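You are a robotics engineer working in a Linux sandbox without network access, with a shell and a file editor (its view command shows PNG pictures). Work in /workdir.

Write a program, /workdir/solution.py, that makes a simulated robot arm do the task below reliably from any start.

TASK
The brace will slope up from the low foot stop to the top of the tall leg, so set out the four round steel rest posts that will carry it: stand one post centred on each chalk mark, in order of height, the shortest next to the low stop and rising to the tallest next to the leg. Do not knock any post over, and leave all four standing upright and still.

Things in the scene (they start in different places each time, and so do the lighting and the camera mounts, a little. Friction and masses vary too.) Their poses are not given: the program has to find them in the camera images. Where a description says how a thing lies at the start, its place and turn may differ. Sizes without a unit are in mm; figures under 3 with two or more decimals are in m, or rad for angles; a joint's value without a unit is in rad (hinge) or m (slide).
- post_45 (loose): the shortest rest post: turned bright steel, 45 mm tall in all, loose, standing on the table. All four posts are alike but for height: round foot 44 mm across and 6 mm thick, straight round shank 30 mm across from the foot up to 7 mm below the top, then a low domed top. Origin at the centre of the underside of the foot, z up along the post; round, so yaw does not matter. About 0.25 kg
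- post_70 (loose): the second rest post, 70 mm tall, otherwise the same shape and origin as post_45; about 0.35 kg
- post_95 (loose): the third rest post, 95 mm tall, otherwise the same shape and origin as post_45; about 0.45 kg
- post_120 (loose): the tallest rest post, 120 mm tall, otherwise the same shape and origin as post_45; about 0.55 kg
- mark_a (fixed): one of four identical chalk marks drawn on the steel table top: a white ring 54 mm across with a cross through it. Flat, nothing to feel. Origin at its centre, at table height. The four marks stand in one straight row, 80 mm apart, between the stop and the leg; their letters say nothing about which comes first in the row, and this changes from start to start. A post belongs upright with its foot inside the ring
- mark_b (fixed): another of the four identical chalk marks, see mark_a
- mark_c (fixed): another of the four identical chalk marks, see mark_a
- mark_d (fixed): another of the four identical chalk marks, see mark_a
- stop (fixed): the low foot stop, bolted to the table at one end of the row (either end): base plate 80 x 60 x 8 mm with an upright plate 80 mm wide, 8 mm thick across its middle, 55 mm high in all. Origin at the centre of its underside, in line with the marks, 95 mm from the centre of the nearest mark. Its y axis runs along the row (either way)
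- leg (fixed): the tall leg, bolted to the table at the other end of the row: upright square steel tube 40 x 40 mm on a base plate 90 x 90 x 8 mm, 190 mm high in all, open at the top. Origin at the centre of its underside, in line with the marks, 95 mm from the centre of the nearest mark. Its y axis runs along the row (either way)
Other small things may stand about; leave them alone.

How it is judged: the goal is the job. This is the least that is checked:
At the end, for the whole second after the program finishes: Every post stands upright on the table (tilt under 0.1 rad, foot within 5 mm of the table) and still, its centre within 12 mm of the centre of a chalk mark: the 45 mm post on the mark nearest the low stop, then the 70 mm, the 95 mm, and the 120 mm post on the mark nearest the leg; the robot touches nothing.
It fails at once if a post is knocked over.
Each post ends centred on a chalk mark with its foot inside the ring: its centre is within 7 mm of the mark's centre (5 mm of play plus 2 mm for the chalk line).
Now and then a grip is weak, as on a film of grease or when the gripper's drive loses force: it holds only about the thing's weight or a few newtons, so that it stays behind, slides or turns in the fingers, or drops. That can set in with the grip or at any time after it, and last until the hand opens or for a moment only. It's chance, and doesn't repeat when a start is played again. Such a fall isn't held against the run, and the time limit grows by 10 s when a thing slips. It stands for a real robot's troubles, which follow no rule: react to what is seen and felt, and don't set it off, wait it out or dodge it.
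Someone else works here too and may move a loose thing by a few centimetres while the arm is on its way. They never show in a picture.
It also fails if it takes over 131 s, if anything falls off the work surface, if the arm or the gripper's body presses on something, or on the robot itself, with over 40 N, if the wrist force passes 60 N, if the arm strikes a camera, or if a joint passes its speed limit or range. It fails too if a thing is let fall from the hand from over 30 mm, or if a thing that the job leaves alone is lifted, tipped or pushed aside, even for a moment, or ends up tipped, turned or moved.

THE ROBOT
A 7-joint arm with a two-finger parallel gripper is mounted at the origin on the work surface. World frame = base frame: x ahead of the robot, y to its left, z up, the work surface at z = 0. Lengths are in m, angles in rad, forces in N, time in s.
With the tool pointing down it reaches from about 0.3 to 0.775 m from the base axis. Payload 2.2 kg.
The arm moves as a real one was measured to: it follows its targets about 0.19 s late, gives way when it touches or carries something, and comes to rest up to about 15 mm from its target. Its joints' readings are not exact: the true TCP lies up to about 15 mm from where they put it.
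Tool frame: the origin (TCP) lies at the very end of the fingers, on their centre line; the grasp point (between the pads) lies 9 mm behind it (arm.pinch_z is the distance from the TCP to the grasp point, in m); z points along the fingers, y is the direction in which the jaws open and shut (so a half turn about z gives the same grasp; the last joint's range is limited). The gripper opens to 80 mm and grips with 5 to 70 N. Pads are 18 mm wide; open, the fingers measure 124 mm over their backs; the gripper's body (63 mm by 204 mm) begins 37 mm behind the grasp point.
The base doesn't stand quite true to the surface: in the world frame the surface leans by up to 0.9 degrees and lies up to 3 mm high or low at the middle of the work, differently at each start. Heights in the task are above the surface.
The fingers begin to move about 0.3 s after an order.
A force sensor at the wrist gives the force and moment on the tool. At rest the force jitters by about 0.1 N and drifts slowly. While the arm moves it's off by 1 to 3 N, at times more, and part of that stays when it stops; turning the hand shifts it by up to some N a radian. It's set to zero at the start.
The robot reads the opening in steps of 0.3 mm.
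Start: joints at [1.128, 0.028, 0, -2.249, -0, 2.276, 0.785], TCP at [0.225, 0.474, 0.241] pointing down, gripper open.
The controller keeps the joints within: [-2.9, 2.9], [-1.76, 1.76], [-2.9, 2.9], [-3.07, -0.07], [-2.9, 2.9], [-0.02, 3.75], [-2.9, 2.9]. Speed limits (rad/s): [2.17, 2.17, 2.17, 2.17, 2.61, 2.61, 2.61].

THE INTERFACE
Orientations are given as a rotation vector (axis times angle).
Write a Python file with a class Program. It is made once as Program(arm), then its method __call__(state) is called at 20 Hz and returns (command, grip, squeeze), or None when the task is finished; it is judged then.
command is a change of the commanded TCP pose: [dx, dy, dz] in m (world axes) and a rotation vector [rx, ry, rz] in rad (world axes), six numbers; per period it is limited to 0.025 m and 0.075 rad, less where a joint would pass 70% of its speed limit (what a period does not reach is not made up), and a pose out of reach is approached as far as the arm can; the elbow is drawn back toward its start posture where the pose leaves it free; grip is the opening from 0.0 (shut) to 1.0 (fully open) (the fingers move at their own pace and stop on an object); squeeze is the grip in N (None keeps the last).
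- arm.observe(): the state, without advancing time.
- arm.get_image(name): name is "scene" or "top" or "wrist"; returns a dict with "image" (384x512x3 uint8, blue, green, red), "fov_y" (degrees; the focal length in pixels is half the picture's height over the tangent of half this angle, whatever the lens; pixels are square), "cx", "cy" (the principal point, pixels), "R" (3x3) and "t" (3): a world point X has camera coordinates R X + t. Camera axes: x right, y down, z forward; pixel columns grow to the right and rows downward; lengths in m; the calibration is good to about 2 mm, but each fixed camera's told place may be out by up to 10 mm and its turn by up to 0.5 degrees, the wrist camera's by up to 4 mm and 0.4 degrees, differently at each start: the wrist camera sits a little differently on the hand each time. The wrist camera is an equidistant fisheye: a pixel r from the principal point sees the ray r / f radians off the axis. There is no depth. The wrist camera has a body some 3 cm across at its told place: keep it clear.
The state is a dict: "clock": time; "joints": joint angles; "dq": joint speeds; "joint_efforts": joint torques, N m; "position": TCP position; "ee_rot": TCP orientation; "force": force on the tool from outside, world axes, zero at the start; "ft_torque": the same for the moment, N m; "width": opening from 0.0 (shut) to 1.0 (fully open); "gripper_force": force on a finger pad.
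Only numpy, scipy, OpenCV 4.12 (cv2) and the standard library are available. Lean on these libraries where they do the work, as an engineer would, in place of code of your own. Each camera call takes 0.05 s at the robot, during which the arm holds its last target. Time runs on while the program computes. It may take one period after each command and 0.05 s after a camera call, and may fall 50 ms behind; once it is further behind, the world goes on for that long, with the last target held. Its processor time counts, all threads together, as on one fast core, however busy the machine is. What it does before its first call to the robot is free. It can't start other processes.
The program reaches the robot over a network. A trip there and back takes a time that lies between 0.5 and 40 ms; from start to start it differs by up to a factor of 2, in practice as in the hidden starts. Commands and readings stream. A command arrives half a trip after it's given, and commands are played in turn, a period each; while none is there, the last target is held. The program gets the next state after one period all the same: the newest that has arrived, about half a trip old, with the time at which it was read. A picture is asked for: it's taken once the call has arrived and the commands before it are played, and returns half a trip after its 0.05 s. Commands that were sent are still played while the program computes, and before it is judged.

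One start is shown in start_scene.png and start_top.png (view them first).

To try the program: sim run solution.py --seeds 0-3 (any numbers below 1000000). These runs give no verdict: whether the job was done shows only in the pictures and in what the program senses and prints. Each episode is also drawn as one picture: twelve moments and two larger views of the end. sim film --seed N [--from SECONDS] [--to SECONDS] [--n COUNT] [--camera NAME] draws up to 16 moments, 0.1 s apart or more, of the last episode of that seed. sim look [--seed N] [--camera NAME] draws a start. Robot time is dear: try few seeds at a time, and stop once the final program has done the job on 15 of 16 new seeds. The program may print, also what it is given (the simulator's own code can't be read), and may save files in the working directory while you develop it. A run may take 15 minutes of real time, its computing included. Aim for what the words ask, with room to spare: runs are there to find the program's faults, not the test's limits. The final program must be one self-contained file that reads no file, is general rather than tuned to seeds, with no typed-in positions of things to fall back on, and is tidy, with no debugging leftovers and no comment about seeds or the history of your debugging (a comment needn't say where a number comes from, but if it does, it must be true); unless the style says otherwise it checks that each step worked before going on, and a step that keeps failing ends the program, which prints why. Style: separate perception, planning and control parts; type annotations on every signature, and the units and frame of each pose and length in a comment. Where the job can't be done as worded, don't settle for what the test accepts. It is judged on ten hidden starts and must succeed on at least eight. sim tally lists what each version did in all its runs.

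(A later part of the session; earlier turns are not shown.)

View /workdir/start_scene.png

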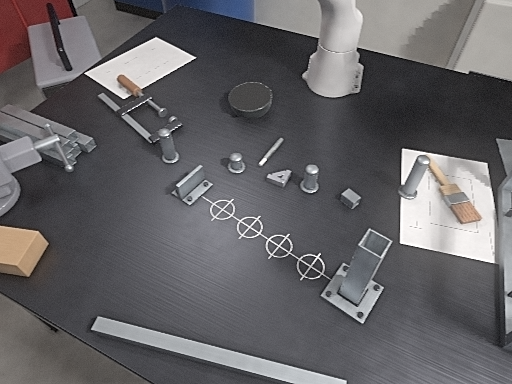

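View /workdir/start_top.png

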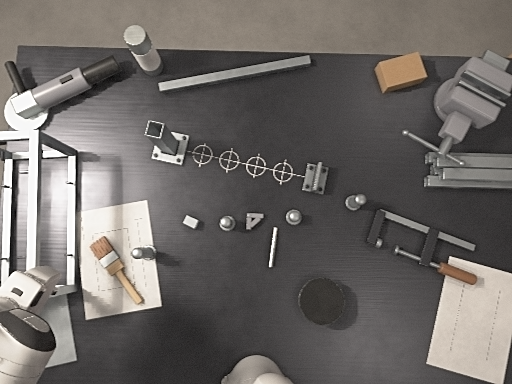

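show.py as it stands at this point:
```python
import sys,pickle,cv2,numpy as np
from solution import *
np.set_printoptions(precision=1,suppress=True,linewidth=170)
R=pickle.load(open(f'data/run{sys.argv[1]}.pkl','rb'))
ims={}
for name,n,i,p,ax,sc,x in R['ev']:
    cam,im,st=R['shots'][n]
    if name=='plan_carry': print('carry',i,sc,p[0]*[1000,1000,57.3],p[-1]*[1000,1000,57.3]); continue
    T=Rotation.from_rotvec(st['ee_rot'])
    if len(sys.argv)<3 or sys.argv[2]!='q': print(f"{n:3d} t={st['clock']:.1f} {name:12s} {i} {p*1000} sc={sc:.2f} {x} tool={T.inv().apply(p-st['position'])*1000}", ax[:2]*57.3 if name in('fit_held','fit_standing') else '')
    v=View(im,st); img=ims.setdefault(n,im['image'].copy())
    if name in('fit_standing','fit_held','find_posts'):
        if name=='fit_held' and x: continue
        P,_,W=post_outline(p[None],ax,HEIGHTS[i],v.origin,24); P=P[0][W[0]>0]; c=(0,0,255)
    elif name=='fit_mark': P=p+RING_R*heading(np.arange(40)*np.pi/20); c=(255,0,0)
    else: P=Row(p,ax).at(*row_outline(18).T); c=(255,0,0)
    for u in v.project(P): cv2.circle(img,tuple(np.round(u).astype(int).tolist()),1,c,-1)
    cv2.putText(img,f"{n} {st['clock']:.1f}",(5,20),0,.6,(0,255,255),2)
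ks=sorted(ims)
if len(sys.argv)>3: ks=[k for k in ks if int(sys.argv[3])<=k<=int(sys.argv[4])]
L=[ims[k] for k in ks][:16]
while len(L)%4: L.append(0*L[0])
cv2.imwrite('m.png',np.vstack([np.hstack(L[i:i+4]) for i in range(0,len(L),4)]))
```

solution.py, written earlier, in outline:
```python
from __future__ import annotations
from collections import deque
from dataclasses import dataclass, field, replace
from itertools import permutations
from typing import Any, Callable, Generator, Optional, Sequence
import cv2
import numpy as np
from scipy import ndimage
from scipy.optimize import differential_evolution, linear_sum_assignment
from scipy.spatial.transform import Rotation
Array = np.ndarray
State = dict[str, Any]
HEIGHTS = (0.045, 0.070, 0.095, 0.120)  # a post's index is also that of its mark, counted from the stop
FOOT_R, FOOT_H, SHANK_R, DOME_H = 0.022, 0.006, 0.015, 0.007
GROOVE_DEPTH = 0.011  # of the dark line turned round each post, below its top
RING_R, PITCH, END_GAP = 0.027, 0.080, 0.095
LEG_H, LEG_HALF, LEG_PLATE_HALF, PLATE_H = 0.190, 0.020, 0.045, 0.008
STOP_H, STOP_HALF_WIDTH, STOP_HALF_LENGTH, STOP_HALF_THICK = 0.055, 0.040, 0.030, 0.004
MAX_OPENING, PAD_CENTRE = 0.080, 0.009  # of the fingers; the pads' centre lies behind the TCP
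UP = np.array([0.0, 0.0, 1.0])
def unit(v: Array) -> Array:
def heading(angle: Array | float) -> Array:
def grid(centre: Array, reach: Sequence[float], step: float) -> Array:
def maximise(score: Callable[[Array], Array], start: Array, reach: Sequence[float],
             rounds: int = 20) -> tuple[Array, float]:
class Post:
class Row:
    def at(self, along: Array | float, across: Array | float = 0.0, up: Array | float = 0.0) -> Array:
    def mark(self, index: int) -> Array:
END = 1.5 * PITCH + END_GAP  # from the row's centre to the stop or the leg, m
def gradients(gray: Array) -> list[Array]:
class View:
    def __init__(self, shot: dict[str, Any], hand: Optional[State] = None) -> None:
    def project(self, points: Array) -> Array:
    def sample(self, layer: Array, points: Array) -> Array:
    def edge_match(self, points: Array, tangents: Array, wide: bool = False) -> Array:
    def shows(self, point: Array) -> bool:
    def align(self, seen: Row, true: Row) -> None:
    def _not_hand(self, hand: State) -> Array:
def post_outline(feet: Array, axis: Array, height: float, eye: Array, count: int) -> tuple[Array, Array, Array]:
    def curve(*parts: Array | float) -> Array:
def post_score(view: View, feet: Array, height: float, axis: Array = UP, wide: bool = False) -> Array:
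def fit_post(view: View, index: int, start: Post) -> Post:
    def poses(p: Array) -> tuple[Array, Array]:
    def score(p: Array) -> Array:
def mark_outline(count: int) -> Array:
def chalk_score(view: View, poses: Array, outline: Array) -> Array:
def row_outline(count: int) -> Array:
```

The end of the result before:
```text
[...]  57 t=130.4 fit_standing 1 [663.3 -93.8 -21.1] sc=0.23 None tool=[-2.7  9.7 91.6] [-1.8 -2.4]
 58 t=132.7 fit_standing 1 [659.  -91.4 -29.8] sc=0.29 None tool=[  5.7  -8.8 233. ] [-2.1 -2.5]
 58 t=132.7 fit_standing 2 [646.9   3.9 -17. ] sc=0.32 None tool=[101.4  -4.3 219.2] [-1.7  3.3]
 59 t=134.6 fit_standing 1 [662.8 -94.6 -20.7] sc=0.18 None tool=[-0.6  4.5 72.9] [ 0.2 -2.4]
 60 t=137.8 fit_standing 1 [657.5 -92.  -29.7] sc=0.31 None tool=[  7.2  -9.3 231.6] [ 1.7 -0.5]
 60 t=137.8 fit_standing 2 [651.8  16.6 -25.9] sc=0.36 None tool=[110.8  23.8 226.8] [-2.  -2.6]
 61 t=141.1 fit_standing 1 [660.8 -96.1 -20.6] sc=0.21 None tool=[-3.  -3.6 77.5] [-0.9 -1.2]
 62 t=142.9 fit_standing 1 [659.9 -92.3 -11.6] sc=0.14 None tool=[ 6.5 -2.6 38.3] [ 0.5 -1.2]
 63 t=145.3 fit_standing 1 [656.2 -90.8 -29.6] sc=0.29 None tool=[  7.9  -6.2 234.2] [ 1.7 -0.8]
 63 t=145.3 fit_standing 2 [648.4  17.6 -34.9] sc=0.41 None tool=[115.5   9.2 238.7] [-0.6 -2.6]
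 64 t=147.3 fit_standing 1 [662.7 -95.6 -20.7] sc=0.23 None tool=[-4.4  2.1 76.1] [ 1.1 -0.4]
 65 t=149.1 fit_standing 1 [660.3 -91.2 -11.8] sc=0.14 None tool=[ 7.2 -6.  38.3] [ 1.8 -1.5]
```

```bash
cd /workdir; python3 show.py 0 q 46 61; cp m.png m2.png; python3 show.py 1 v 0 19 | head -40
cat > lg.py <<'E'
import sys,pickle
from solution import *
np.set_printoptions(precision=1,suppress=True,linewidth=170)
R=pickle.load(open(f'data/run{sys.argv[1]}.pkl','rb'))
for st,pose,trim,op in R['log'][::int(sys.argv[4])]:
  if float(sys.argv[2])<st['clock']<float(sys.argv[3]):
    print(f"{st['clock']:.2f}",pose[:3]*1000,(st['position']-pose[:3])*1000,(Rotation.from_rotvec(st['ee_rot'])*tool_rotation(pose).inv()).as_rotvec()*57.3,trim*1000,st['force'],round(st['width']*80,1),round(st['gripper_force']))
E
python3 lg.py 0 43 54 3; python3 lg.py 0 109 117 3
```

View /workdir/m2.png

View /workdir/m.png

```text
carry 3 0.045 [564.6 355.2 -25.3] [643.8  88.6 -71.8]
carry 2 0.045 [ 445.1 -235.   -79.8] [650.5  17.7 -81. ]
carry 2 0.045 [646.8  16.3 -84.3] [649.   17.1 -83.8]
carry 2 0.045 [644.1  17.8 -84.4] [649.6  17.3 -83.8]
carry 1 0.045 [434.7 -41.9  -0.4] [653.4 -62.   70.7]
  4 t=6.7 refind_row   -1 [578.7 116.3  10.1] sc=0.43 None tool=[ -44.  -353.7  271.1] 
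  4 t=6.7 refind_row   -1 [572.2 112.3   0.2] sc=0.47 None tool=[ -48.  -347.4  281. ] 
  4 t=6.7 refind_row   -1 [566.8 119.   -9.9] sc=0.39 None tool=[ -55.7 -351.   291.2] 
  4 t=6.7 find_posts   0 [458.   16.    0.2] sc=0.28 None tool=[-109.6 -211.2  281.4] 
  4 t=6.7 find_posts   1 [442.  140.    0.2] sc=0.27 None tool=[-177.5 -316.2  282.3] 
  4 t=6.7 find_posts   2 [ 462.  -100.     0.2] sc=0.26 None tool=[ -56.1 -108.2  280.6] 
  4 t=6.7 find_posts   3 [ 478.  -396.     0.2] sc=0.24 None tool=[ 85.8 152.  278.6] 
  5 t=11.2 fit_standing 3 [ 465.2 -395.3   -8. ] sc=0.32 None tool=[-16.8  -4.5 234.1] [-1.1  1.5]
  6 t=13.2 fit_standing 3 [ 467.5 -392.2   -5.3] sc=0.32 None tool=[  1.7   1.2 129.7] [-2.9  2.7]
  7 t=14.8 fit_standing 3 [ 469.6 -390.7   -6.6] sc=0.28 None tool=[ 4.7  0.7 91.8] [-5.3  1.2]
  8 t=20.4 fit_standing 3 [ 465.  -395.4  -12.1] sc=0.32 None tool=[-15.6 -12.3 229.7] [-1.1 -0.2]
  9 t=23.7 fit_standing 3 [ 465.6 -389.5  -21.3] sc=0.32 None tool=[ -6.9 -14.  141.5] [-5.1  1.1]
 10 t=25.6 fit_standing 3 [ 463.7 -392.8  -30.5] sc=0.35 None tool=[-15.3  -6.1 233.2] [-2.5  0.2]
 11 t=27.5 fit_standing 3 [ 466.5 -388.9  -21.3] sc=0.28 None tool=[ -1.   -9.5 123.3] [-6.7  1.2]
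 12 t=29.3 fit_standing 3 [ 469.4 -387.9  -12.1] sc=0.24 None tool=[ 7.8 -0.6 87.5] [-5.8  0.3]
 13 t=35.9 fit_standing 3 [ 478.4 -392.9  -19. ] sc=0.30 None tool=[ -9.9  -7.7 233. ] [-3.5  0.5]
 14 t=37.8 fit_standing 3 [ 473.  -398.7  -21.6] sc=0.24 None tool=[ -9.2  -6.5 134.6] [-3.5  1.1]
 15 t=40.9 fit_standing 3 [ 477.  -394.   -30.7] sc=0.32 None tool=[ -0.6 -15.5 230.8] [-4.1 -1.6]
 16 t=42.5 fit_standing 3 [ 472.2 -397.5  -21.6] sc=0.22 None tool=[ -2.1  -5.9 122.8] [-2.6 -0.1]
 17 t=44.4 fit_standing 3 [ 474.  -396.4  -15.7] sc=0.23 None tool=[ 0.6 -5.  92.8] [-3.3 -1.8]
 18 t=50.2 fit_standing 3 [ 474.2 -393.1  -24.6] sc=0.33 None tool=[ -8.8 -17.6 232.7] [-1.5  0.1]
 19 t=51.9 fit_standing 3 [ 476.6 -389.3  -15.5] sc=0.27 None tool=[  1.5  -3.6 126.5] [-2.4 -1. ]
 20 t=53.7 fit_standing 3 [ 477.8 -387.3   -7.5] sc=0.25 None tool=[ 2.9 -5.9 85.5] [-2.9 -0.8]
carry 3 0.045 [ 473.2 -388.5   45. ] [575.  232.3  47.2]
 21 t=57.4 fit_held     3 [ 472.1 -382.5   45.2] sc=0.19 None tool=[-0.7 -6.1 81. ] [-3.2 -1.4]
 22 t=63.8 fit_held     3 [574.4 228.1  37.1] sc=0.20 None tool=[-4.1 -6.1 88.5] [-4.7 -2.7]
 22 t=63.8 fit_mark     3 [577.4 237.3   4.2] sc=0.34 None tool=[  3.5 -12.1 121.4] 
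 23 t=65.4 fit_held     3 [578.9 238.    8.9] sc=0.21 None tool=[-4.5 -6.  93. ] [-5.4 -1.4]
 23 t=65.4 fit_mark     3 [577.7 237.7   4.8] sc=0.25 None tool=[-5.6 -7.1 97. ] 
 24 t=66.9 fit_held     3 [577.  237.8  -6.7] sc=0.20 None tool=[-3.6 -6.3 86.5] [-3.4  0.5]
 24 t=66.9 fit_mark     3 [577.7 238.9   6.3] sc=0.29 None tool=[-2.7 -5.4 73.5] 
 25 t=67.8 fit_held     3 [579.9 239.6  -7.1] sc=0.19 None tool=[-3.3 -6.3 86.6] [-3.6  0.4]
 25 t=67.8 fit_mark     3 [577.7 239.1   6.4] sc=0.20 None tool=[-5.3 -6.4 73. ] 
 26 t=70.2 fit_held     3 [577.4 236.7  10. ] sc=0.21 None tool=[-4.6 -6.2 92.7] [-5.1 -0.9]
 26 t=70.2 fit_mark     3 [577.8 238.    5.6] sc=0.25 None tool=[-3.3 -7.1 97.1] 
 27 t=71.8 fit_held     3 [573.9 237.3  -4.8] sc=0.21 None tool=[-4.  -5.8 88.4] [-4.3 -0.1]
 27 t=71.8 fit_mark     3 [577.6 238.8   6.1] sc=0.26 None tool=[-0.5 -3.2 77.5] 
 28 t=73.6 fit_held     3 [578.5 237.7   4.8] sc=0.20 None tool=[-5.9 -6.  97.5] [-3.6  0.8]
 28 t=73.6 fit_mark     3 [577.9 238.    5.8] sc=0.24 None tool=[-6.1 -6.6 96.5] 
 29 t=74.9 fit_held     3 [571.4 235.9   0.5] sc=0.21 None tool=[-4.5 -5.7 89.9] [-4.1 -0.1]
43.08 [650.5  17.7 120.2] [-2.5 -0.7  0.1] [ 0.2 -0.1 -0. ] [  5.2  -1.1   6.2 -16.9   5.6 -11.5] [ 0.5 -2.4 -3.7] 28.9 60
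43.23 [650.5  17.7 120.2] [-0.7 -1.4 -1.2] [ 0.1 -0.  -0.1] [  5.4  -0.6   6.7 -17.7   5.5 -11. ] [ 0.2 -2.4 -3.5] 28.9 60
43.57 [650.5  17.3 119.5] [0.7 0.  0.7] [-0.  -0.   0.1] [  5.1  -0.2   6.8 -17.7   5.6 -11.1] [ 0.1 -2.3 -3.6] 28.9 60
43.72 [650.9  14.6 113.8] [0.4 2.7 6.4] [-0.1 -0.   0.1] [  4.8  -0.1   6.7 -17.3   5.8 -11.7] [-0.1 -2.3 -3.8] 28.9 60
43.87 [650.9  14.6 105. ] [-0.1  1.3 13.7] [-0.1  0.1 -0. ] [  4.7   0.1   6.5 -16.3   5.2 -11.6] [ 0.1 -2.7 -3.1] 28.9 60
44.02 [650.9  14.6  96.2] [-2.  -0.6 16.6] [-0.2  0.6 -0.2] [  5.4   0.2   5.8 -14.9   1.6 -10.5] [ 0.1 -2.8 -3.2] 28.9 60
44.17 [650.9  14.6  87.6] [-4.4 -1.2 16.5] [-0.3  1.3 -0.2] [  6.9   0.7   5.2 -13.4  -5.9  -9.3] [ 0.3 -2.  -3.6] 28.9 60
44.32 [650.9  14.6  83.2] [-4.1 -0.9 11.5] [-0.3  1.2 -0.2] [  8.1   0.9   4.8 -12.  -12.5  -8.4] [ 0.  -2.2 -3.8] 28.9 60
44.47 [650.9  14.6  83.1] [-2.8 -0.4  3. ] [-0.3  0.9 -0.1] [  9.    1.    4.5 -10.7 -17.2  -7.7] [ 0.3 -2.1 -4.3] 28.9 60
44.62 [650.9  14.6  83.1] [-1.5 -0.2 -1.2] [-0.3  0.7 -0.1] [  9.5   1.1   5.   -9.2 -21.2  -7.1] [ 0.3 -2.5 -3.9] 28.9 60
44.77 [650.9  14.7  83.1] [-0.  -0.4 -1.1] [-0.3  0.4 -0.1] [  9.4   1.2   5.4  -7.5 -23.3  -6.4] [ 0.1 -2.3 -3.7] 28.9 60
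45.12 [650.6  16.8  83.8] [ 1.6 -2.6 -1. ] [-0.3  0.1 -0.1] [  8.7   1.4   5.5  -5.2 -24.6  -5.5] [ 0.2 -2.5 -3.7] 28.9 60
45.27 [650.4  18.1  84.3] [ 2.1 -3.3 -1.3] [-0.3  0.1 -0. ] [  8.1   1.5   5.6  -3.8 -24.9  -5.2] [ 0.1 -2.7 -3.8] 28.9 60
45.42 [650.4  18.1  84.3] [ 2.2 -1.4 -1.2] [-0.3  0.   0.1] [  7.4   1.8   6.   -2.2 -25.   -6. ] [ 0.  -2.4 -3.7] 28.9 60
45.58 [650.4  18.1  84.3] [ 2.2 -0.1 -1.2] [-0.3 -0.   0.2] [  6.6   1.9   6.4  -0.6 -25.   -7.5] [ 0.1 -2.6 -3.8] 28.9 60
45.73 [650.4  18.1  84.3] [ 2.3  0.  -1.2] [-0.3 -0.   0.2] [  5.8   1.8   6.8   1.  -24.9  -8.9] [ 0.2 -2.6 -3.7] 28.9 60
45.88 [650.4  18.1  84.3] [ 2.3 -0.4 -1.2] [-0.3 -0.   0.2] [  5.    2.    7.2   2.7 -24.8 -10.2] [ 0.  -2.5 -3.6] 28.9 60
46.02 [650.4  18.1  84.3] [ 2.3 -0.5 -1.2] [-0.3 -0.   0.2] [  4.1   2.2   7.6   4.3 -24.7 -11.3] [ 0.  -2.4 -3.7] 28.9 60
46.38 [650.3  17.7  84.3] [ 2.4  0.2 -1.1] [-0.5 -0.   0. ] [  3.1   2.3   8.2   5.5 -24.6 -11.7] [ 0.2 -2.5 -3.7] 28.9 60
46.52 [649.9  15.6  84.2] [ 2.9  2.5 -1.1] [-2.2 -0.  -0.1] [  2.1   2.3   8.6   6.6 -24.4 -11.3] [ 0.4 -2.3 -4. ] 28.9 60
46.67 [649.8  15.2  84.2] [ 3.1  3.6 -1.1] [-1.8 -0.  -0.6] [  1.4   1.9   8.9   7.  -24.3  -8.2] [ 0.1 -1.8 -3.8] 28.9 60
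46.83 [649.8  15.2  84.2] [ 2.8  1.  -1.4] [-1.  -0.  -0.7] [  0.5   1.4   9.4  13.2 -24.3  -4.4] [ 0.3 -2.6 -3.7] 28.9 60
46.98 [649.8  15.2  84.2] [ 2.4 -1.4 -1.8] [-0.7  0.  -0.6] [ -0.3   2.1  10.   16.8 -24.4  -1. ] [ 0.2 -2.1 -3.9] 28.9 60
47.12 [649.8  15.2  84.2] [ 1.8 -1.3 -1.8] [-0.3  0.  -0.4] [ -1.    2.5  10.6  18.5 -24.6   1.1] [-0.1 -2.1 -3.7] 28.9 60
47.27 [649.8  15.2  84.2] [ 1.2 -0.2 -1.1] [-0.1  0.  -0.2] [ -1.3   2.6  11.   19.1 -24.7   2.2] [ 0.1 -1.9 -3.7] 28.9 60
47.62 [649.2  15.6  80.9] [0.7 0.3 3.4] [-0.  0. -0.] [ -1.6   2.3  11.   19.2 -24.8   2.4] [ 0.3 -2.4 -3.8] 28.9 60
47.77 [649.2  15.6  77.6] [0.1 0.3 5.9] [ 0. -0. -0.] [ -1.7   2.2  11.   19.1 -24.6   2.5] [ 0.1 -2.4 -3.6] 28.9 60
47.92 [649.2  15.6  74.3] [-1.3  0.3  7.5] [ 0. -0.  0.] [ -1.2   2.   11.   18.9 -24.4   2.4] [ 0.7 -2.3 -4. ] 28.9 60
48.08 [649.2  15.6  71. ] [-2.6  0.4  9.3] [0. 0. 0.] [ -0.2   1.9  11.   18.7 -24.5   2.3] [ 0.3 -2.3 -3.9] 28.9 60
48.23 [649.2  15.6  67.7] [-3.4  0.4 11.5] [0. 0. 0.] [  1.    1.8  11.   18.5 -24.5   2.2] [-0.  -2.6 -3.8] 28.9 60
48.38 [649.2  15.6  64.4] [-3.4  0.4 12.9] [ 0. -0.  0.] [  2.2   1.7  11.   18.2 -24.4   2. ] [ 0.3 -2.2 -3.3] 28.9 60
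48.52 [649.2  15.6  61.1] [-3.7  0.4 12.9] [ 0.1 -0.   0. ] [  3.5   1.5  11.   17.9 -24.3   1.9] [ 0.1 -2.5 -3.6] 28.9 60
48.67 [649.2  15.6  61.1] [-3.4  0.3 11.7] [ 0.1 -0.1  0. ] [  3.5   1.5  11.   17.9 -24.3   1.9] [-0.  -2.4 -1. ] 28.9 60
48.83 [649.2  15.6  61.1] [-3.4  0.3 11.7] [ 0.1 -0.1  0. ] [  3.5   1.5  11.   17.9 -24.3   1.9] [-0.2 -2.2 -0.9] 28.9 60
49.18 [649.2  15.6  73.4] [-3.4  0.4 -0.6] [ 0.1 -0.1 -0. ] [  4.8   1.4  -0.7  17.4 -23.5   1.9] [-0.2 -2.  -1.3] 28.9 60
49.33 [649.2  15.6  78.2] [-3.4  0.4 -5.3] [ 0.1 -0.1 -0. ] [  6.3   1.2  -0.7  16.9 -22.6   2. ] [-0.1 -2.1 -1.4] 28.9 60
49.48 [649.2  15.6  84.5] [ -2.8   0.4 -11.4] [ 0.1 -0.2 -0. ] [  7.2   1.1  -0.2  16.5 -21.6   2. ] [ 0.2 -2.3 -3.5] 28.9 60
49.63 [649.2  15.6  87.7] [ -0.9   0.3 -13. ] [ 0.1 -0.4 -0. ] [  7.6   1.    1.8  16.1 -19.1   2.1] [ 0.2 -2.3 -4.1] 28.9 60
49.78 [649.2  15.6  87.8] [  2.7   0.3 -10.1] [ 0.1 -0.8 -0. ] [  6.5   0.9   4.8  15.6 -13.8   2.3] [ 0.2 -2.3 -3.5] 28.9 60
49.93 [649.2  15.6  87.8] [ 5.1  0.3 -8. ] [ 0.1 -1.1 -0. ] [ 4.7  0.8  7.7 15.1 -6.6  2.5] [ 0.4 -2.4 -3.7] 28.9 60
50.08 [649.2  15.6  87.8] [ 5.   0.3 -6.8] [ 0.1 -0.9 -0. ] [ 3.   0.7  9.9 14.6 -1.2  2.7] [ 0.6 -2.4 -3.8] 28.9 60
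50.23 [649.2  15.6  87.8] [ 3.8  0.4 -4.9] [ 0.1 -0.6  0. ] [ 1.7  0.6 11.6 14.1  2.   2.6] [ 0.3 -2.2 -3.7] 28.9 60
50.38 [649.2  15.6  87.8] [ 3.1  0.4 -2.4] [ 0.1 -0.3  0. ] [ 0.7  0.4 12.3 13.6  4.   2.4] [ 0.5 -2.3 -3.8] 28.9 60
50.53 [649.2  15.5  87.7] [ 2.8  0.5 -0.4] [ 0.1 -0.2  0. ] [-0.3  0.3 12.5 13.1  5.3  2.2] [ 0.  -2.2 -4.1] 28.9 60
50.68 [649.5  14.3  84.9] [2.3 1.7 3. ] [ 0.1 -0.1  0.1] [-1.2  0.1 12.4 12.5  6.2  1.9] [ 0.4 -2.  -3.7] 28.9 60
50.83 [649.6  13.5  83.3] [1.9 2.2 4.6] [ 0.1 -0.1  0. ] [-2.  -0.  12.2 12.1  6.7  1.6] [ 0.1 -2.2 -4. ] 28.9 60
50.98 [649.6  13.5  83.3] [1.6 1.1 4.3] [ 0. -0. -0.] [-2.6 -0.3 10.8 12.   7.   1.9] [ 0.3 -2.3 -4. ] 28.9 60
51.13 [649.6  13.5  83.3] [0.6 0.3 3.4] [ 0.   0.1 -0.1] [-2.7 -0.4  9.6 12.   6.5  2.6] [ 0.1 -2.5 -3.9] 28.9 60
51.28 [649.6  13.5  83.3] [-0.4  0.1  2.5] [-0.   0.2 -0.1] [-2.6 -0.4  8.8 12.1  5.2  3. ] [ 0.1 -2.2 -3.9] 28.9 60
51.43 [649.6  13.5  83.3] [-1.1  0.   1.9] [-0.   0.3 -0. ] [-2.1 -0.4  8.1 12.1  3.4  3.2] [ 0.2 -2.2 -4. ] 28.9 60
51.58 [649.6  13.5  83.3] [-1.4  0.1  1.7] [-0.   0.3 -0. ] [-1.7 -0.4  7.5 12.2  1.4  3.3] [ 0.3 -2.1 -3.7] 28.9 60
51.97 [650.2  12.3  81.1] [-2.   1.3  3.8] [-0.   0.3  0. ] [-0.8 -0.7  7.4 12.3 -1.3  3.1] [ 0.4 -2.2 -3.9] 28.9 60
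52.12 [650.2  12.3  77.8] [-2.1  0.8  7. ] [-0.   0.3  0. ] [ 0.1 -1.2  7.4 12.5 -3.9  2.9] [ 0.1 -2.3 -3.9] 28.9 60
52.27 [650.2  12.3  74.5] [-2.6 -0.4  8.7] [-0.   0.5  0. ] [ 0.9 -0.9  7.4 12.8 -6.6  2.7] [ 0.2 -2.5 -3.9] 28.9 60
52.42 [650.2  12.3  71.2] [-3.8 -1.1  8.9] [-0.   0.7  0. ] [  2.3  -0.5   7.4  13.  -11.3   2.4] [ 0.  -2.8 -3.4] 28.9 60
52.57 [650.2  12.3  67.9] [-4.4 -1.1  8.9] [-0.   0.8  0. ] [  3.9  -0.2   7.4  13.2 -16.6   2.1] [ 0.2 -2.5 -3.7] 28.9 60
52.72 [650.2  12.3  64.6] [-3.7 -1.1  8.9] [-0.   0.6  0. ] [  5.1   0.2   7.4  13.3 -19.9   2. ] [ 0.3 -2.1 -3.9] 28.9 60
52.87 [650.2  12.3  64.6] [-2.5 -1.2  8.2] [-0.   0.3 -0. ] [  5.1   0.2   7.4  13.3 -19.9   2. ] [-0.1 -1.9 -0.8] 28.9 60
53.02 [650.2  12.3  64.6] [-2.1 -1.2  8.3] [-0.   0.1 -0. ] [  5.1   0.2   7.4  13.3 -19.9   2. ] [-0.2 -2.4 -1.2] 28.9 60
53.37 [650.2  12.3  73.4] [-2.1 -1.2 -0.6] [-0.   0.1 -0. ] [  5.9   0.7  -0.9  13.6 -20.8   2.1] [-0.1 -2.3 -0.8] 28.9 60
53.52 [650.2  12.3  78.2] [-2.1 -1.2 -5.3] [-0.   0.1 -0. ] [  6.8   1.2  -0.8  13.8 -21.8   2.1] [ 0.2 -2.4 -1.3] 28.9 60
53.67 [650.2  12.3  84.5] [ -1.8  -1.2 -11.5] [-0.   0.1 -0. ] [  7.5   1.6  -0.4  14.  -22.4   2.2] [ 0.3 -2.2 -3.5] 28.9 60
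53.82 [650.2  12.3  87.7] [ -0.5  -1.2 -13.6] [-0.  -0.1 -0. ] [  7.7   2.1   1.9  14.2 -22.1   2.3] [-0.1 -2.5 -3.8] 28.9 60
53.97 [650.2  12.3  87.8] [  2.5  -1.3 -11.1] [-0.  -0.4 -0. ] [  6.8   2.5   5.3  14.3 -19.3   2.5] [ 0.5 -2.4 -4.1] 28.9 60
109.25 [434.7 -41.9  47.1] [-0.8  0.2 -1.3] [ 0.1  0.  -0.1] [  2.4   0.5  -2.1   8.4 -13.1   1. ] [ 1.1 -1.   0. ] 60.1 0
109.40 [434.7 -41.9  47.1] [-0.7  0.2 -1.2] [ 0.1  0.  -0.1] [  2.4   0.5  -2.1   8.4 -13.1   1. ] [ 0.9 -0.6 -0.3] 60.1 0
109.55 [434.7 -41.9  47.1] [-0.7  0.3 -1.2] [ 0.1  0.  -0.1] [  2.4   0.5  -2.1   8.4 -13.1   1. ] [ 1.  -0.9  0.1] 54.6 0
109.70 [434.7 -41.9  47.1] [-0.7  0.3 -1.2] [ 0.1  0.  -0.2] [  2.4   0.5  -2.1   8.4 -13.1   1. ] [ 1.1 -0.8 -0. ] 40.2 0
109.85 [434.7 -41.9  47.1] [-0.7  0.5 -1.2] [ 0.2  0.  -0.1] [  2.4   0.5  -2.1   8.4 -13.1   1. ] [ 1.  -0.7 -0.6] 28.9 60
110.00 [434.7 -41.9  47.3] [-0.7  0.5 -1.4] [ 0.2  0.  -0.2] [  2.5   0.4  -1.8   7.8 -13.1   1.6] [ 1.2 -0.9 -0.3] 28.9 60
110.15 [434.7 -41.9  52.9] [-0.7  0.5 -7.1] [ 0.2  0.  -0.2] [  2.8   0.2  -1.3   6.4 -13.2   2.8] [ 0.5 -0.8  0.1] 28.9 60
110.30 [434.7 -41.9  63.9] [ -0.6   0.4 -18.1] [ 0.2 -0.  -0.2] [  3.    0.   -0.7   5.3 -13.1   3.8] [ 1.  -0.8 -2.6] 28.9 60
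110.45 [434.7 -41.9  75.2] [  0.5   0.4 -28. ] [ 0.2 -0.2 -0.2] [  2.8  -0.1   2.6   4.2 -12.2   4.8] [ 0.8 -1.  -3.3] 28.9 60
110.60 [434.7 -41.9  86.2] [  3.3   0.4 -31.5] [ 0.2 -0.6 -0.2] [ 1.9 -0.2  6.2  3.3 -8.9  5.6] [ 1.2 -0.6 -3.8] 28.9 60
110.75 [434.7 -41.9  91.8] [  5.2   0.9 -23.3] [ 0.3 -0.5 -0.1] [ 1.  -0.3  8.2  2.3 -7.4  6.1] [ 1.3 -1.2 -2.8] 28.9 60
110.90 [434.7 -41.9  92.1] [ 7.2  1.4 -8.5] [ 0.4 -0.5  0.1] [-0.6 -0.6  9.6  0.7 -5.4  5.9] [ 0.9 -1.  -2.5] 28.9 60
111.05 [434.7 -41.9  92.1] [ 7.5  1.4 -0. ] [ 0.4 -0.7  0.2] [-3.1 -1.1  9.6 -1.6 -1.3  4.6] [ 1.2  0.  -2.4] 28.9 60
111.20 [434.7 -41.9  92.1] [4.7 0.9 1.1] [ 0.3 -0.5  0.4] [-4.7 -1.4  9.  -3.5  2.   2. ] [ 1.  -0.7 -2.9] 28.9 60
111.35 [434.7 -41.9  92.3] [ 1.5  0.4 -0.6] [ 0.2 -0.2  0.6] [-5.1 -1.5  9.3 -4.9  3.2 -1.8] [ 1.1 -0.6 -2.9] 28.9 60
111.67 [437.  -46.   95.8] [-2.4  3.9 -4.9] [ 0.2 -0.1 -0.9] [-5.  -1.5 10.  -6.2  3.6 -6.9] [ 1.1 -1.  -3.1] 28.9 60
111.83 [447.9 -62.1  96. ] [-13.6  19.8  -3.7] [ 0.2 -0.  -7.6] [-4.9 -1.4 10.5 -6.6  3.2 -9.8] [ 1.  -0.  -3.5] 28.9 60
111.97 [463.2 -76.2  96.3] [-26.6  27.7  -0.8] [  0.2  -0.2 -13.7] [ -4.7  -1.4  10.7  -6.5   3.2 -11.3] [ 0.4  0.3 -3.8] 28.9 60
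112.12 [482.  -83.6  96.7] [-37.   20.1   5.1] [  0.3  -0.5 -17.2] [ -4.5  -1.5  10.5  -6.4   3.4 -11.1] [ 0.3 -1.  -2.8] 28.9 60
112.28 [502.8 -84.2  97. ] [-43.2   5.3  10.4] [  0.2  -0.9 -18.1] [ -4.3  -1.6  10.3  -6.3   3.6 -10.6] [ 0.6 -0.8 -2.1] 28.9 60
112.42 [523.3 -80.6  97.3] [-44.9  -4.8  12. ] [  0.1  -0.9 -16.6] [-4.  -1.5  9.9 -6.2  4.  -9.7] [ 0.1 -1.3 -2.8] 28.9 60
112.58 [543.5 -75.4  97.6] [-44.3  -7.8  11.3] [  0.   -0.9 -14.3] [-3.5 -1.5  9.4 -5.9  4.6 -8.1] [ 0.4 -0.3 -2.7] 28.9 60
112.72 [563.7 -70.   97.8] [-43.5  -7.1  10. ] [ -0.   -0.8 -12. ] [-2.9 -1.6  8.7 -5.5  5.4 -5.9] [ 0.1 -0.2 -3.7] 28.9 60
112.88 [584.1 -65.4  98.1] [-43.3  -5.6   9.1] [-0.  -0.7 -9.9] [-2.  -1.8  7.8 -5.1  6.4 -3.2] [ 0.3  0.7 -3.2] 28.9 60
113.03 [604.7 -62.2  98.3] [-43.4  -3.9   8.4] [-0.1 -0.6 -7.9] [-0.9 -2.1  6.8 -4.7  7.4 -0.2] [ 0.  -0.1 -3.1] 28.9 60
113.17 [625.6 -60.8  98.5] [-43.4  -2.    7.8] [-0.  -0.5 -6.1] [-0.  -2.3  5.9 -4.3  8.2  2.1] [-0.7  0.7 -3.1] 28.9 60
113.33 [645.1 -61.3  98.7] [-41.8  -0.1   7. ] [ 0.  -0.4 -4.4] [ 0.8 -2.3  5.2 -4.2  8.8  4. ] [-0.4  0.9 -2.3] 28.9 60
113.47 [653.1 -62.   98.8] [-28.9   0.1   6.3] [ 0.1 -0.3 -2.5] [ 1.5 -2.2  4.6 -4.2  9.2  5.6] [-0.1  0.2 -2.2] 28.9 60
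113.62 [653.4 -62.   98.8] [-11.8  -1.4   4.6] [ 0.1 -0.3 -1.2] [ 2.6 -2.   3.9 -4.4  9.9  7.9] [ 0.3  0.4 -2.7] 28.9 60
113.78 [653.4 -62.   98.8] [-3.5 -1.8  1.4] [ 0.2 -0.3 -0.6] [ 3.9 -1.4  3.3 -5.4 11.5 11.4] [-0.1  0.4 -2.6] 28.9 60
113.92 [653.4 -62.   98.8] [-0.9 -0.8 -1. ] [ 0.2 -0.2 -0.3] [ 4.  -1.1  3.8 -6.8 12.6 12.9] [-0.1 -0.3 -3.1] 28.9 60
114.08 [653.4 -62.   98.8] [ 0.2  0.1 -1.3] [ 0.1 -0.1 -0. ] [ 4.  -1.2  4.3 -7.8 13.  13.1] [-0.2  0.4 -2.8] 28.9 60
114.22 [653.4 -62.   98.8] [ 0.8  0.1 -0.7] [-0.  -0.1  0.1] [ 3.7 -1.3  4.5 -7.5 13.3 12.6] [-0.2  0.3 -2.9] 28.9 60
114.58 [653.2 -62.6  96.6] [1.2 0.  1.6] [ 0.9 -0.4  0.2] [ 3.2 -1.   4.7 -5.5 13.7 11.1] [-0.2  0.1 -2.8] 29.2 31
114.72 [652.9 -63.4  89. ] [0.9 0.3 8.9] [ 2.3 -0.7  0.2] [ 2.9 -0.7  4.8 -4.6 13.8 10. ] [-0.1 -0.  -2.5] 28.2 31
114.88 [652.9 -63.4  89. ] [ 1.  -0.5  9. ] [ 1.3 -0.4  0.8] [ 2.8 -0.3  4.1 -6.9 14.5  6.5] [-0.  -0.2  0.3] 3.0 0
115.03 [652.9 -63.4  89. ] [0.8 1.4 7.2] [ 0.9 -0.3  1. ] [  2.4  -0.9   1.1 -13.7  16.6   0.2] [-0.2  0.6  0.2] 0.5 0
115.17 [652.9 -63.4  89. ] [0.3 1.3 4.8] [ 0.5 -0.1  0.8] [  2.4  -1.4  -0.3 -15.9  16.6  -4.5] [-0.3  0.7 -0.3] 0.5 0
115.33 [652.9 -63.4  89. ] [-0.3  0.4  2.4] [0.3 0.1 0.5] [  2.5  -1.5  -1.2 -17.6  15.8  -7.5] [-0.1  0.2  0.1] 0.5 0
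115.47 [652.9 -63.4  89. ] [-0.4 -0.4  1. ] [0.1 0.2 0.3] [  2.6  -1.3  -1.5 -18.   14.3  -9.2] [-0.3  0.1 -0.1] 0.5 0
115.69 [652.9 -63.4  89. ] [-0.3 -0.6  0.6] [-0.1  0.3  0.1] [  2.6  -1.3  -1.5 -18.   14.3  -9.2] [ 0.2  0.4 -0. ] 0.5 0
115.84 [652.9 -63.4  89. ] [-0.2 -0.6  0.6] [-0.2  0.2  0.1] [  2.6  -1.3  -1.5 -18.   14.3  -9.2] [ 0.1  0.2 -0.2] 0.5 0
115.99 [652.9 -63.4  89. ] [-0.2 -0.8  0.7] [-0.2  0.3  0.1] [  2.6  -1.3  -1.5 -18.   14.3  -9.2] [-0.2  0.3  0. ] 5.8 0
116.14 [652.9 -63.4  89. ] [-0.2 -1.   0.7] [-0.3  0.3  0.2] [  2.6  -1.3  -1.5 -18.   14.3  -9.2] [ 0.1 -0.1 -0. ] 20.1 0
116.29 [652.9 -63.4  89. ] [-0.2 -1.1  0.7] [-0.4  0.3  0.2] [  2.6  -1.3  -1.5 -18.   14.3  -9.2] [ 0.2 -0.   0. ] 34.9 0
116.44 [652.9 -63.4  89. ] [-0.2 -1.3  0.7] [-0.4  0.3  0.2] [  2.6  -1.3  -1.5 -18.   14.3  -9.2] [ 0.1 -0.   0. ] 50.0 0
116.59 [652.9 -63.4  89. ] [-0.2 -1.4  0.7] [-0.5  0.3  0.2] [  2.6  -1.3  -1.5 -18.   14.3  -9.2] [-0.2  0.1  0.1] 59.3 0
116.74 [652.9 -63.4  89.2] [-0.2 -1.5  0.6] [-0.6  0.3  0.2] [  2.7  -1.   -1.6 -15.9  13.2  -9.9] [-0.4  0.3 -0.1] 60.1 0
116.89 [652.9 -63.4  96. ] [-0.2 -1.6 -6.2] [-0.6  0.3  0.2] [  2.8  -0.3  -1.9 -11.6  11.1 -11.5] [-0.2  0.   0. ] 60.1 0
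```

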